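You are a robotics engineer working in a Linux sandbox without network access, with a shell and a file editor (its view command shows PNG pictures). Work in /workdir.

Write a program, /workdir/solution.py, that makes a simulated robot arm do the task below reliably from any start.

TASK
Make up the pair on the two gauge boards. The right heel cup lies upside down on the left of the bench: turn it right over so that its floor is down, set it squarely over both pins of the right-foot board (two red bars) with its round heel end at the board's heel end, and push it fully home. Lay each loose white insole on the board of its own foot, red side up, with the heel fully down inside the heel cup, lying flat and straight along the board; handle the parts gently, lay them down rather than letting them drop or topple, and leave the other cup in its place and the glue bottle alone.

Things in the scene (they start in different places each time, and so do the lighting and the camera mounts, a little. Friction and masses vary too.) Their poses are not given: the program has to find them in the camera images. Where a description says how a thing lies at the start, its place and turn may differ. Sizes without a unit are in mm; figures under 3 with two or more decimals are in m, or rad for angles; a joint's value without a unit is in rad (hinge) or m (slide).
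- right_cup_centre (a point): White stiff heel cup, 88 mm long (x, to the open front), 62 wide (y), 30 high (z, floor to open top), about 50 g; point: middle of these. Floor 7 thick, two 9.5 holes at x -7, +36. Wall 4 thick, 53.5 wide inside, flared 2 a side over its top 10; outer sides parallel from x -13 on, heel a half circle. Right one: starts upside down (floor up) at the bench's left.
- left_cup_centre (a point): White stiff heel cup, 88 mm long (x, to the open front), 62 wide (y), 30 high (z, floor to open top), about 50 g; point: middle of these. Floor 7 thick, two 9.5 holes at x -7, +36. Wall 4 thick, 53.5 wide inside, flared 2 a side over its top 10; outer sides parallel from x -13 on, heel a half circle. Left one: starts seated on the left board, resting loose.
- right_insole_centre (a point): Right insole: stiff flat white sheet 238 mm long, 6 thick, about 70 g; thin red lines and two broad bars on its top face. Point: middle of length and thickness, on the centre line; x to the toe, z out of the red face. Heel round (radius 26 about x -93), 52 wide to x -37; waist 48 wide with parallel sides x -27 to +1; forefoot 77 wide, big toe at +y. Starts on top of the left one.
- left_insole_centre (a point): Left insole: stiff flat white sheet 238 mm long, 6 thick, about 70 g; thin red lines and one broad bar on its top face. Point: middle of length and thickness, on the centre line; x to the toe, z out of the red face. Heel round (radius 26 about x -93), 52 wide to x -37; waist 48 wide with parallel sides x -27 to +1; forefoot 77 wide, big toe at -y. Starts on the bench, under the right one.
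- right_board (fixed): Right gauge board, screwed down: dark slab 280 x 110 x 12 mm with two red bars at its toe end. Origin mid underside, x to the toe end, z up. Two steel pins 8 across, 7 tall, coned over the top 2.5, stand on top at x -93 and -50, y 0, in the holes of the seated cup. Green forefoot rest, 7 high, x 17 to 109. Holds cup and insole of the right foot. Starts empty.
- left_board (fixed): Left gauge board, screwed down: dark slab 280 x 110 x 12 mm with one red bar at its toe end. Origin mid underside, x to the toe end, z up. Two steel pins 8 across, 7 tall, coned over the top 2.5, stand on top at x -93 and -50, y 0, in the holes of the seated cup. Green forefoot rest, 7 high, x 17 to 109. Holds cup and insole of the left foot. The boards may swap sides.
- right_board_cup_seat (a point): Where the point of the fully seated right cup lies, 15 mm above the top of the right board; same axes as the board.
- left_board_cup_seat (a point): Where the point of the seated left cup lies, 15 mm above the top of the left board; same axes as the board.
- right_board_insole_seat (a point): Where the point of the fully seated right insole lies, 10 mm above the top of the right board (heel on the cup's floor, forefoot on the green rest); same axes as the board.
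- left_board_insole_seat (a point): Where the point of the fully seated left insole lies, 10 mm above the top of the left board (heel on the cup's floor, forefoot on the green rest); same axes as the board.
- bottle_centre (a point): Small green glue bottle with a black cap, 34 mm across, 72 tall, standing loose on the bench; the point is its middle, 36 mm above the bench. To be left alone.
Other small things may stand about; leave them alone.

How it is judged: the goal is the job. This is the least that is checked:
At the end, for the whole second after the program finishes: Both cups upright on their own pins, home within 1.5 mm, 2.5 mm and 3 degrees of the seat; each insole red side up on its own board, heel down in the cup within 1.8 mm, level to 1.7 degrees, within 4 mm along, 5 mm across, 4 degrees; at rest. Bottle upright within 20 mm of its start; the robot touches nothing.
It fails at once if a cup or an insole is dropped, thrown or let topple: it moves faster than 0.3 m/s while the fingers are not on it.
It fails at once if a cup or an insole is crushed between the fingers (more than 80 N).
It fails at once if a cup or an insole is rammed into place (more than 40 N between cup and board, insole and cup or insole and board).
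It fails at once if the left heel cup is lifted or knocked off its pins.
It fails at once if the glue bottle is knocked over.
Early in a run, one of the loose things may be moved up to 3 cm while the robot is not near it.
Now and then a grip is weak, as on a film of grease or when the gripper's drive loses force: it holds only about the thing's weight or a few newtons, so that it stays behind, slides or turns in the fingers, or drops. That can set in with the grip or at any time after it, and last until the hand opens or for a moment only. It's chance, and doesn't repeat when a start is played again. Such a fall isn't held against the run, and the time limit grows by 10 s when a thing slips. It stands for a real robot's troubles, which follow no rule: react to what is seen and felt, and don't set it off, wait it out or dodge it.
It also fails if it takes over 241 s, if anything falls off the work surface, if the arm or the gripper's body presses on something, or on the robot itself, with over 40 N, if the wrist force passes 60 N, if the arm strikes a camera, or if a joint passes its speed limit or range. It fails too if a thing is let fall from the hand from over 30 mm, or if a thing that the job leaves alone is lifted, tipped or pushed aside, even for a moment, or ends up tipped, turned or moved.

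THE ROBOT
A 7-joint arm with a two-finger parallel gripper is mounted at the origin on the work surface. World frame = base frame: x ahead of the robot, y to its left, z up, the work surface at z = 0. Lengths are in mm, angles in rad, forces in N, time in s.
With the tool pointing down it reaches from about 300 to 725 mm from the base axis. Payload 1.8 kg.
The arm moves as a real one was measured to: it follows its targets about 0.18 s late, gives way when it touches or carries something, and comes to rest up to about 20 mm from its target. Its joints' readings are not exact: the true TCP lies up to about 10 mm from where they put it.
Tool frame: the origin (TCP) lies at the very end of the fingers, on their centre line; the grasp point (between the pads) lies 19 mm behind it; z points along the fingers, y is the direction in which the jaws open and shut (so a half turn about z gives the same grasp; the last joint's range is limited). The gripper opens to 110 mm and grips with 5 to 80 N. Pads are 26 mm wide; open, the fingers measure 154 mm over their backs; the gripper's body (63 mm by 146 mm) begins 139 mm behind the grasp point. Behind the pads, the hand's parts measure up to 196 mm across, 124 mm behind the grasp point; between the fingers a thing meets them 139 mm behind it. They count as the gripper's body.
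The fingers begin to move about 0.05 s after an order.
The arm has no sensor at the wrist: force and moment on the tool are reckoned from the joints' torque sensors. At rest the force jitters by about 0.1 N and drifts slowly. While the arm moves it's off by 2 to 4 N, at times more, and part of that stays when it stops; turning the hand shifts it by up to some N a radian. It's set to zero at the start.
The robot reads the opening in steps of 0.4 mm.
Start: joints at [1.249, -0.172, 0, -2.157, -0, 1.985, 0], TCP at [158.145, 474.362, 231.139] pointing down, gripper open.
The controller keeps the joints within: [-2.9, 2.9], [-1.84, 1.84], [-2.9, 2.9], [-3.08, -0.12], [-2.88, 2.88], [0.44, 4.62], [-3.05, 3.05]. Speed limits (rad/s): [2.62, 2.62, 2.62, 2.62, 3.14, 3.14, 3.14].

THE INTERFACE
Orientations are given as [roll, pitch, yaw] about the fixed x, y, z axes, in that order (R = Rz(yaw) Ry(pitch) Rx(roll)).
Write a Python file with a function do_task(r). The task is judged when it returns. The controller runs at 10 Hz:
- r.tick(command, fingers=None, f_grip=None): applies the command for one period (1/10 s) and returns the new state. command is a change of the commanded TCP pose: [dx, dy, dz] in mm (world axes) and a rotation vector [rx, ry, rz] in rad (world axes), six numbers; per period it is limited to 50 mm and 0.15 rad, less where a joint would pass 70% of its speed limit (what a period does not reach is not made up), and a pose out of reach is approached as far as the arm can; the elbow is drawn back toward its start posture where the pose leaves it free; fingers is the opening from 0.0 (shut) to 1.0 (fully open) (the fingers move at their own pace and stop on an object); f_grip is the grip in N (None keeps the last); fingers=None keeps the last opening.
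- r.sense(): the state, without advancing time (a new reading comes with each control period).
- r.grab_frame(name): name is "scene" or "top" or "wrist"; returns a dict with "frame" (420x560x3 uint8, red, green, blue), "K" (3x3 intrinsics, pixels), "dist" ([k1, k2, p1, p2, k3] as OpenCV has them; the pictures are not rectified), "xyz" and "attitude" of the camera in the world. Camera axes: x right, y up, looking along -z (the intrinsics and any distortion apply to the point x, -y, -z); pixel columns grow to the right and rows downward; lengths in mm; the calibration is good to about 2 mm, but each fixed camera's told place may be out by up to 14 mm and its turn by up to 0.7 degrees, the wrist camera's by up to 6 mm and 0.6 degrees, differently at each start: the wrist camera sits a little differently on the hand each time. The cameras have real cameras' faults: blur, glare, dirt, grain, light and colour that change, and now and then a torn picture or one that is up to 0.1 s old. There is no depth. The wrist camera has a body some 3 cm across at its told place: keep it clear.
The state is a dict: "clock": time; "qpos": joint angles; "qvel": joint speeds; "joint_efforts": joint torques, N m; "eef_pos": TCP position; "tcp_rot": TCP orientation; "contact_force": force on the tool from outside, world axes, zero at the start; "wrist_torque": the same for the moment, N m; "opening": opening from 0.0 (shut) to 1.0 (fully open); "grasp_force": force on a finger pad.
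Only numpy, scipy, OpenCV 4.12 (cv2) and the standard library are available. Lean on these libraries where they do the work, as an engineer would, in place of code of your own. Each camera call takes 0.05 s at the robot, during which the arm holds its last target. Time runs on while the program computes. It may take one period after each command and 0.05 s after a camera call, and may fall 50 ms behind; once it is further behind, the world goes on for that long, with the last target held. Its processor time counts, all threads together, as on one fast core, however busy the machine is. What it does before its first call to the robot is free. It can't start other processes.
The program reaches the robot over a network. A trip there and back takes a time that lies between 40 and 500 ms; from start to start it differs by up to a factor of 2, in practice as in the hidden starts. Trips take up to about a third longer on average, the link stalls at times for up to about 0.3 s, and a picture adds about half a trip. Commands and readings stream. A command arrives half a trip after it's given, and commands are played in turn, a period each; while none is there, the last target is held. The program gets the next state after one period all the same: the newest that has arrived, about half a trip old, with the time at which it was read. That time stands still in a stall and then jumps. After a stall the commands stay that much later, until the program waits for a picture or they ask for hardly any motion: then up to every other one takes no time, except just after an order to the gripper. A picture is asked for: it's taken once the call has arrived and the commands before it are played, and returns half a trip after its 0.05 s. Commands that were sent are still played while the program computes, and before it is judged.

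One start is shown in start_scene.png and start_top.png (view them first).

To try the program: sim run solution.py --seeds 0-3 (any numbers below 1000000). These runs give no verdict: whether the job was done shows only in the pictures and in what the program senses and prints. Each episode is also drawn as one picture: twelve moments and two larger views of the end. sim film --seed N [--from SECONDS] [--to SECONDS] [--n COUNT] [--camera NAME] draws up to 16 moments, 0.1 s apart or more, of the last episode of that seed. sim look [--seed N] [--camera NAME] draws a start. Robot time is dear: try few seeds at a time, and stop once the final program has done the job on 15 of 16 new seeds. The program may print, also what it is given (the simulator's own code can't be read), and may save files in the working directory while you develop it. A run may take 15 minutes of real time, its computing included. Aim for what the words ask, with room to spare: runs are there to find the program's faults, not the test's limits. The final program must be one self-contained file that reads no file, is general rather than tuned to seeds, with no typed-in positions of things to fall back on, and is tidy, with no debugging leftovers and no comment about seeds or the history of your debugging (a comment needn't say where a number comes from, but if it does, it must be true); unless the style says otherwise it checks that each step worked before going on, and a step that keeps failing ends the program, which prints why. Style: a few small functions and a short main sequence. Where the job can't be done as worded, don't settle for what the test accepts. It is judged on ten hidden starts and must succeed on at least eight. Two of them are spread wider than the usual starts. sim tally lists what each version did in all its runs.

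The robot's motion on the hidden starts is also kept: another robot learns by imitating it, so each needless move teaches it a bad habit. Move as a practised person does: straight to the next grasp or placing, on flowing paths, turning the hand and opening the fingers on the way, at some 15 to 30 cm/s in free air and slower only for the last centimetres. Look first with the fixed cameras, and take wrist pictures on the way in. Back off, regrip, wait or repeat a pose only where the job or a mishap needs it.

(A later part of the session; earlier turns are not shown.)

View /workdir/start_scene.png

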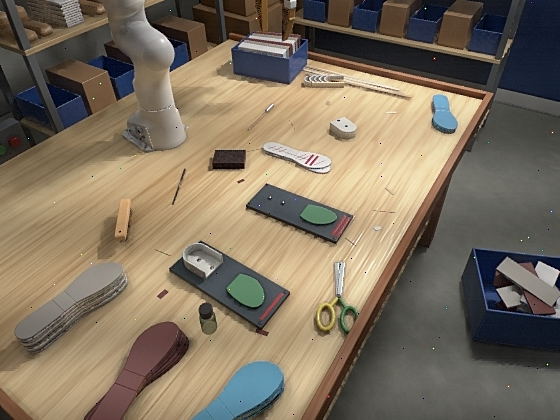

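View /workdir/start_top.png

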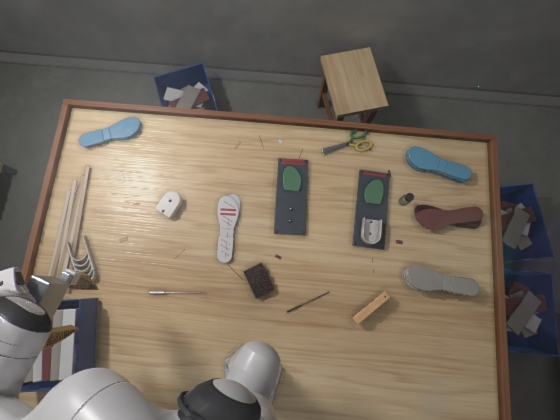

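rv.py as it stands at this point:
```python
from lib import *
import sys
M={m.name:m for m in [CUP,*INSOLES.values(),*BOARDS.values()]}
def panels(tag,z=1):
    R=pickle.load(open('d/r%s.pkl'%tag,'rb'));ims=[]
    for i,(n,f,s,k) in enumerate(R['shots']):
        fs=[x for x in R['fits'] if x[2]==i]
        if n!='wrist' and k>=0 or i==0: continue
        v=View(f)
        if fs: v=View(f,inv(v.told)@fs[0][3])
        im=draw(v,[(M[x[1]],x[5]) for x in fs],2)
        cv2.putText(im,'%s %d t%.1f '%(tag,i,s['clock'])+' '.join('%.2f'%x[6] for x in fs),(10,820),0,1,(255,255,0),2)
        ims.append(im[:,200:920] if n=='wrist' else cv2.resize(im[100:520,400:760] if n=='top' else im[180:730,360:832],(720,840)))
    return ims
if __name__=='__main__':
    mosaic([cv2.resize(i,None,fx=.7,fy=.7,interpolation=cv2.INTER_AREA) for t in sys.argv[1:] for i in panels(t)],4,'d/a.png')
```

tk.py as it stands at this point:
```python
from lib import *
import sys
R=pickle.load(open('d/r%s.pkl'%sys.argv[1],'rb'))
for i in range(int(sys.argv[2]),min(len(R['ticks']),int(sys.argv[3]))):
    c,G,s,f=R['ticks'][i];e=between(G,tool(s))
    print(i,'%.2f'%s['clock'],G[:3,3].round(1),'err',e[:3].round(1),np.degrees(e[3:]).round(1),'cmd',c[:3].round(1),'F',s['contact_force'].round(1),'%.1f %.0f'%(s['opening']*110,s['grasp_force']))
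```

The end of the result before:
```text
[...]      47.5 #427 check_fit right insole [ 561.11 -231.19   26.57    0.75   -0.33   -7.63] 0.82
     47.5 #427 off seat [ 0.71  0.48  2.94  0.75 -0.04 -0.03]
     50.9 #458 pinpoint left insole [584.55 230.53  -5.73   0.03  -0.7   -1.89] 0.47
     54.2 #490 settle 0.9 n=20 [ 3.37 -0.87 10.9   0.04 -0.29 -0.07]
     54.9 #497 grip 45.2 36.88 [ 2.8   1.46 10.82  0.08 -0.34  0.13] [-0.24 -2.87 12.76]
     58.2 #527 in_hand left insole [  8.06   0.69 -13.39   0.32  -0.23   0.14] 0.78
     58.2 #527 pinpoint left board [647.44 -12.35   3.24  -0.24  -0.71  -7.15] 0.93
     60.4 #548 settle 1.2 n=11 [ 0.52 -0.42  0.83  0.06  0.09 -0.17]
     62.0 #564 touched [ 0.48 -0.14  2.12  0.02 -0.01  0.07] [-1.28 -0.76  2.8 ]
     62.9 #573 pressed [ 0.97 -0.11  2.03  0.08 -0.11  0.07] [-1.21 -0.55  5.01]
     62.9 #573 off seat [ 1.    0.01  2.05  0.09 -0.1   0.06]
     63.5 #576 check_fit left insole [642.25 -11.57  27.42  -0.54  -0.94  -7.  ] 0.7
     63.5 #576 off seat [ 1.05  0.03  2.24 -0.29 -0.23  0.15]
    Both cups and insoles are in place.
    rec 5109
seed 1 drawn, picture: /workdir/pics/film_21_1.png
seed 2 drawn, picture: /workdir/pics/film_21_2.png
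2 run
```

```bash
cd /workdir; python3 rv.py 5109; python3 tk.py 6509 284 330; python3 tk.py 6509 226 252
```

View /workdir/d/a.png

```text
284 31.89 [568.6 208.3  21. ] err [0.8 1.  7.3] [-0.2  0.   0.3] cmd [ 0.1 -0.9 -3.7] F [-1.7  0.7 -0.1] 79.9 0
285 31.99 [568.6 208.3  16.9] err [ 1.4 -0.6  4.3] [-0.2  0.   0.2] cmd [ 0.2 -0.9 -1.4] F [-1.3  0.3  0.4] 79.9 0
286 32.10 [568.6 208.3  14.8] err [0.8 0.4 0.4] [0.1 0.2 0. ] cmd [-3.1 -2.6  5.9] F [-1.8 -0.2 -0.5] 79.9 0
287 32.20 [568.6 208.3  14.5] err [ 0.5  0.8 -3.2] [ 0.3  0.3 -0.1] cmd [  1.2   2.  -10.3] F [-2.6 -0.5 -0.3] 79.9 0
288 32.31 [568.6 208.3  13. ] err [ 0.4  0.4 -3.4] [ 0.3  0.3 -0.1] cmd [ 0.7  0.2 -0.5] F [-1.9 -0.4  0.7] 79.9 0
289 32.40 [568.6 208.3  11.5] err [ 0.3  0.1 -2.5] [ 0.3  0.3 -0.2] cmd [-0.  -0.  -1.4] F [-1.8 -0.1  1.1] 79.9 0
290 32.51 [568.6 208.3  10. ] err [-0.1 -0.1 -2.4] [ 0.3  0.3 -0.2] cmd [-0.  -0.  -1.5] F [-2.6  0.1  1.3] 79.9 0
291 32.60 [568.6 208.3   8.5] err [-0.3 -0.  -2.3] [ 0.2  0.3 -0.1] cmd [ 0.   0.  -1.5] F [-2.7 -0.5  0.8] 79.9 0
292 32.69 [568.6 208.3   7. ] err [-0.3  0.1 -2.2] [ 0.2  0.3 -0.1] cmd [ 0.  -0.  -1.5] F [-2.8 -0.5  2.4] 79.9 1
293 32.81 [568.6 208.3   5.5] err [-0.2  0.1 -1.3] [ 0.1  0.2 -0.1] cmd [ 0.  -0.  -1.5] F [-3.8 -0.4  6.3] 79.9 3
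294 32.91 [568.4 208.4   4.2] err [ 0.1  0.  -0.3] [-0.1 -0.  -0. ] cmd [-3.  -2.1  6.6] F [-4.4 -0.9  8.5] 79.9 4
295 33.01 [568.4 208.4   4.2] err [ 0.1  0.  -0.3] [-0.1 -0.1 -0.1] cmd [-0.2 -0.1  0.4] F [-4.7 -0.9  8.9] 79.9 4
296 33.11 [568.4 208.4   4.2] err [0.2 0.1 0.1] [-0.1 -0.1 -0.1] cmd [-6.1 -3.1  2.6] F [-4.6 -1.1  5.2] 79.9 2
297 33.19 [568.4 208.4   4.6] err [ 0.1  0.  -0.2] [-0.1 -0.  -0.1] cmd [-0.4 -0.2  3.1] F [-3.8 -0.5  4.8] 79.9 2
298 33.31 [568.5 208.4   6.3] err [ 0.1  0.  -1.8] [ 0.   0.  -0.2] cmd [-0.2 -0.1  2.3] F [-3.7 -0.6  4.1] 79.9 2
299 33.39 [568.6 208.3   8.8] err [ 0.   0.1 -4.2] [ 0.1  0.1 -0.2] cmd [-0.5 -0.2  0.6] F [-3.7 -1.   3.1] 79.9 1
300 33.50 [568.6 208.3  10.9] err [ 0.1  0.2 -6. ] [ 0.1  0.2 -0.2] cmd [-0.3 -0.1 -0.5] F [-3.4 -0.3  1.4] 79.9 0
301 33.60 [568.6 208.3  11.6] err [ 0.1  0.1 -6.5] [ 0.1  0.2 -0.1] cmd [0.2 0.2 0.4] F [-3.3 -0.4  0.6] 79.9 0
302 33.70 [568.6 208.3  11.6] err [ 0.1  0.1 -6.5] [ 0.1  0.2 -0. ] cmd [0.2 0.2 0.7] F [-3.  -0.3  0.5] 79.9 0
303 33.80 [568.6 208.3  11.6] err [ 0.   0.  -6.6] [0.1 0.2 0. ] cmd [-0.   0.1 -0. ] F [-2.7 -0.4  0.7] 77.1 0
304 33.91 [568.6 208.3  11.6] err [ 0.1 -0.1 -6.5] [0.1 0.2 0. ] cmd [-0.   0.1 -0. ] F [-3.  -0.3  0.3] 67.3 0
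305 34.00 [568.6 208.3  11.6] err [ 0.1  0.  -6.3] [0.1 0.2 0. ] cmd [-0.   0.1  0.1] F [-2.5 -0.5  0.1] 66.2 0
306 34.11 [568.6 208.3  11.6] err [ 0.1  0.2 -6.2] [ 0.1  0.2 -0. ] cmd [-0.   0.   0.2] F [-2.6 -0.3  0. ] 65.9 0
307 34.19 [568.6 208.3  11.6] err [ 0.1  0.2 -6.2] [ 0.1  0.2 -0. ] cmd [-0.   0.   0.2] F [-2.5 -0.3  0.1] 65.9 0
308 34.31 [568.6 208.3  11.6] err [ 0.1  0.3 -6.1] [ 0.1  0.2 -0. ] cmd [-0.   0.   0.2] F [-2.6 -0.6  0.2] 65.9 0
309 34.41 [568.6 208.3  11.6] err [ 0.2  0.3 -5.9] [ 0.1  0.2 -0. ] cmd [-0.   0.   0.2] F [-2.9 -0.4  0.3] 65.9 0
310 34.51 [568.6 208.3  11.6] err [ 0.2  0.3 -5.7] [ 0.1  0.2 -0. ] cmd [-0.   0.   0.2] F [-2.6 -0.7  0.3] 65.9 0
311 34.60 [568.6 208.3  11.6] err [ 0.3  0.3 -5.5] [ 0.1  0.1 -0. ] cmd [-0.   0.   0.2] F [-2.6 -0.5  0.6] 65.9 0
312 34.71 [568.6 208.3  11.6] err [ 0.4  0.4 -5.3] [ 0.1  0.1 -0. ] cmd [-0.   0.   0.2] F [-2.8 -0.7  0.3] 65.9 0
313 34.79 [568.6 208.3  11.6] err [ 0.5  0.4 -5.1] [ 0.1  0.1 -0. ] cmd [-0.1 -0.   0.1] F [-2.5 -0.6  0.2] 65.9 0
314 34.91 [568.6 208.3  11.6] err [ 0.6  0.4 -4.9] [ 0.1  0.1 -0. ] cmd [-0.1 -0.   0.1] F [-2.4 -0.5  0.2] 65.9 0
315 35.01 [568.6 208.3  11.6] err [ 0.7  0.4 -4.8] [ 0.1  0.1 -0. ] cmd [-0.1 -0.   0.1] F [-2.5 -0.8  0.4] 65.9 0
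316 35.08 [568.6 208.3  11.6] err [ 0.7  0.4 -4.7] [ 0.1  0.1 -0. ] cmd [-0.1 -0.   0.1] F [-2.6 -0.5  0.2] 65.9 0
317 35.20 [568.6 208.3  11.6] err [ 0.8  0.5 -4.5] [ 0.   0.1 -0. ] cmd [-0.1 -0.   0.1] F [-2.4 -0.2  0.6] 65.9 0
318 35.30 [568.6 208.3  11.6] err [ 0.9  0.5 -4.3] [ 0.  0. -0.] cmd [-0.1 -0.   0.1] F [-2.5 -0.2  0.5] 65.9 0
319 35.39 [568.6 208.3  11.6] err [ 0.9  0.5 -4.2] [ 0.  0. -0.] cmd [-0.1 -0.   0.1] F [-2.7 -0.4  0.2] 65.9 0
320 35.51 [568.6 208.3  11.6] err [ 1.   0.5 -4. ] [ 0.  0. -0.] cmd [-0.1 -0.   0.1] F [-2.8 -0.5  0.4] 65.9 0
321 35.60 [568.6 208.3  11.6] err [ 0.9  0.5 -3.9] [ 0.  0. -0.] cmd [-0.1 -0.   0.1] F [-2.7 -0.5  0.3] 65.9 0
322 35.70 [568.6 208.3  11.6] err [ 0.9  0.4 -3.8] [ 0.  0. -0.] cmd [ 3.8  1.6 -1.1] F [-2.7 -0.4  0.3] 65.9 0
323 35.81 [568.6 208.3  11.6] err [ 0.8  0.4 -3.6] [ 0. -0. -0.] cmd [ 1.8  0.8 -0.5] F [-3.   0.1  0.6] 62.7 0
324 35.90 [568.6 208.3  11.6] err [ 0.6  0.9 -3.6] [ 0.1  0.  -0. ] cmd [ 0.9  0.4 -0.2] F [-3.1 -0.   0.5] 57.1 0
325 35.99 [568.6 208.3  11.6] err [ 0.5  1.  -3.6] [ 0.1  0.  -0. ] cmd [ 0.5  0.2 -0.1] F [-2.  -0.9  1.3] 51.2 7
326 36.10 [568.6 208.3  11.6] err [ 2.   0.2 -1.6] [ 0.1 -0.2 -0.1] cmd [ 0.3  0.1 -0.1] F [-2.6  0.1  0.1] 44.9 35
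327 36.21 [568.6 208.3  11.6] err [ 2.1 -0.2 -1.2] [ 0.1 -0.2 -0.1] cmd [ 0.2  0.1 -0.1] F [-2.6 -0.1 -0.9] 44.9 35
328 36.28 [568.6 208.3  11.6] err [ 1.4 -0.2 -1.7] [ 0.1 -0.1 -0. ] cmd [-2.  -0.9  5.4] F [-2.4  0.1  0.3] 44.9 36
329 36.41 [568.6 208.3  12.8] err [ 1.3 -0.1 -2.9] [ 0.1 -0.1 -0. ] cmd [ 1.4  0.6 12.1] F [-2.2  0.1  0.9] 44.9 36
226 25.49 [491.    1.3  37.6] err [-0.3  0.5 -0.3] [0.1 0.  0. ] cmd [ 5.9  0.7 -7.3] F [-3.7  1.  -1.1] 59.9 35
227 25.59 [491.    1.3  36.1] err [-0.3  0.8  1.2] [-0.   0.   0.2] cmd [ 1.4 -0.1 -0.5] F [-3.7  1.1 -1.1] 59.9 35
228 25.69 [491.    1.3  34.6] err [-0.4  1.5  2.6] [-0.1  0.   0.5] cmd [-0.  -0.  -1.6] F [-2.9  1.4 -1.1] 59.9 35
229 25.80 [491.    1.3  33.1] err [-0.7  1.5  3.2] [-0.2  0.1  0.5] cmd [-0.  -0.1 -1.5] F [-3.2  1.2 -0.9] 59.9 35
230 25.87 [491.    1.3  31.6] err [-0.6  1.2  3.9] [-0.3  0.   0.5] cmd [-0.  -0.  -1.5] F [-3.6  1.4 -1. ] 59.9 35
231 25.99 [491.    1.3  30.1] err [-0.7  0.5  3.4] [-0.3  0.   0.4] cmd [-0.1  0.  -1.5] F [-2.8  0.6 -0.6] 59.9 35
232 26.09 [491.    1.3  28.6] err [-1.   0.2  3. ] [-0.3  0.1  0.3] cmd [-0.   0.1 -1.5] F [-3.3 -0.2 -1.1] 59.9 35
233 26.19 [491.    1.3  27.1] err [-1.3  0.   2.7] [-0.2  0.1  0.3] cmd [-0.   0.2 -1.4] F [-4.1  0.9 -1.6] 59.9 35
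234 26.29 [491.    1.3  25.6] err [-1.4  0.   2.5] [-0.2  0.1  0.2] cmd [-0.1  0.1 -1.3] F [-3.4  0.5 -1.3] 59.9 35
235 26.39 [491.    1.3  24.1] err [-1.5  0.2  2.4] [-0.1  0.1  0.2] cmd [-0.5 -0.  -1.3] F [-3.5  0.5 -1.4] 59.9 35
236 26.49 [491.    1.3  22.6] err [-1.5  0.8  2.5] [-0.   0.1  0.2] cmd [-5.  -3.  -3.3] F [-4.5  0.2 -0.2] 59.9 35
237 26.58 [491.    1.3  21.1] err [-0.6  0.6  4. ] [ 0.3 -0.  -0.4] cmd [5.3 2.9 0.9] F [-5.8 -0.4  1.8] 59.9 35
238 26.70 [491.    1.3  25.1] err [-0.3 -0.  -0.1] [ 0.3 -0.1 -0.5] cmd [-13.4   1.9  -7.9] F [-7.6  2.5  3.9] 59.9 35
239 26.78 [491.    1.3  25. ] err [-0.3 -0.3 -0.1] [ 0.4 -0.2 -0.5] cmd [-8.5  1.1 -8.4] F [-6.3  0.9  3. ] 59.9 35
240 26.80 [491.    1.3  24.9] err [-0.3 -0.2  0. ] [ 0.4 -0.2 -0.6] cmd [-9.4  0.8 -6.7] F [-5.6 -0.9  2.5] 59.9 35
241 26.99 [491.    1.3  24.9] err [-0.9 -0.2 -1.1] [ 0.3 -0.1 -0.1] cmd [-0.8 -0.3  0.4] F [-5.4 -0.2  8.7] 59.9 35
242 27.09 [491.    1.3  23.9] err [-0.8 -0.1  0. ] [ 0.4 -0.1 -0.2] cmd [ 0.1  0.3 -0.3] F [-5.  -0.3  8.6] 59.9 35
243 27.19 [491.    1.3  23.9] err [-1.3  0.  -0.1] [ 0.5 -0.1 -0.5] cmd [ 0.1  0.  -0. ] F [-2.4 -1.4  9.4] 59.9 35
244 27.30 [491.    1.3  23.8] err [-1.8  0.4  0. ] [ 0.5 -0.2 -0.5] cmd [-0.4 -0.1  0.1] F [-2.7 -1.   8.9] 59.9 35
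245 27.39 [491.    1.3  23.8] err [-2.1  0.5 -0. ] [ 0.4 -0.2 -0.5] cmd [-0.5 -0.4  0.7] F [-2.2 -0.6  8.4] 59.9 35
246 27.49 [488.9   1.8  23.8] err [ 0. -0.  0.] [-0. -0. -0.] cmd [22.3 -7.7 30.4] F [-2.4 -0.3  8.2] 59.9 35
247 27.58 [488.9   1.8  23.8] err [-0. -0.  0.] [ 0. -0. -0.] cmd [-0.2 -0.3  0.5] F [-1.5 -0.2  7.5] 59.9 35
248 27.68 [488.9   1.8  23.8] err [-0.2 -0.3  0.1] [ 0.  -0.1 -0.1] cmd [-0.1 -0.1  0.1] F [-0.7 -0.3  5.7] 59.9 35
249 27.80 [488.9   1.8  23.8] err [-0.  -1.3  1.5] [ 0.1 -0.4 -0.5] cmd [-0.1 -0.2 -0.1] F [-1.   1.7 -1.8] 59.9 35
250 27.89 [488.9   1.8  23.8] err [-0.3 -1.2  2.3] [ 0.1 -0.5 -0.4] cmd [-0.  -0.4 -0.2] F [-2.6  1.1 -1.1] 68.7 0
251 28.30 [488.9   1.8  23.8] err [-0.4  0.7  1.9] [-0.1 -0.4  0.3] cmd [2. 4. 2.] F [-2.8  0.7 -1.5] 79.9 0
```

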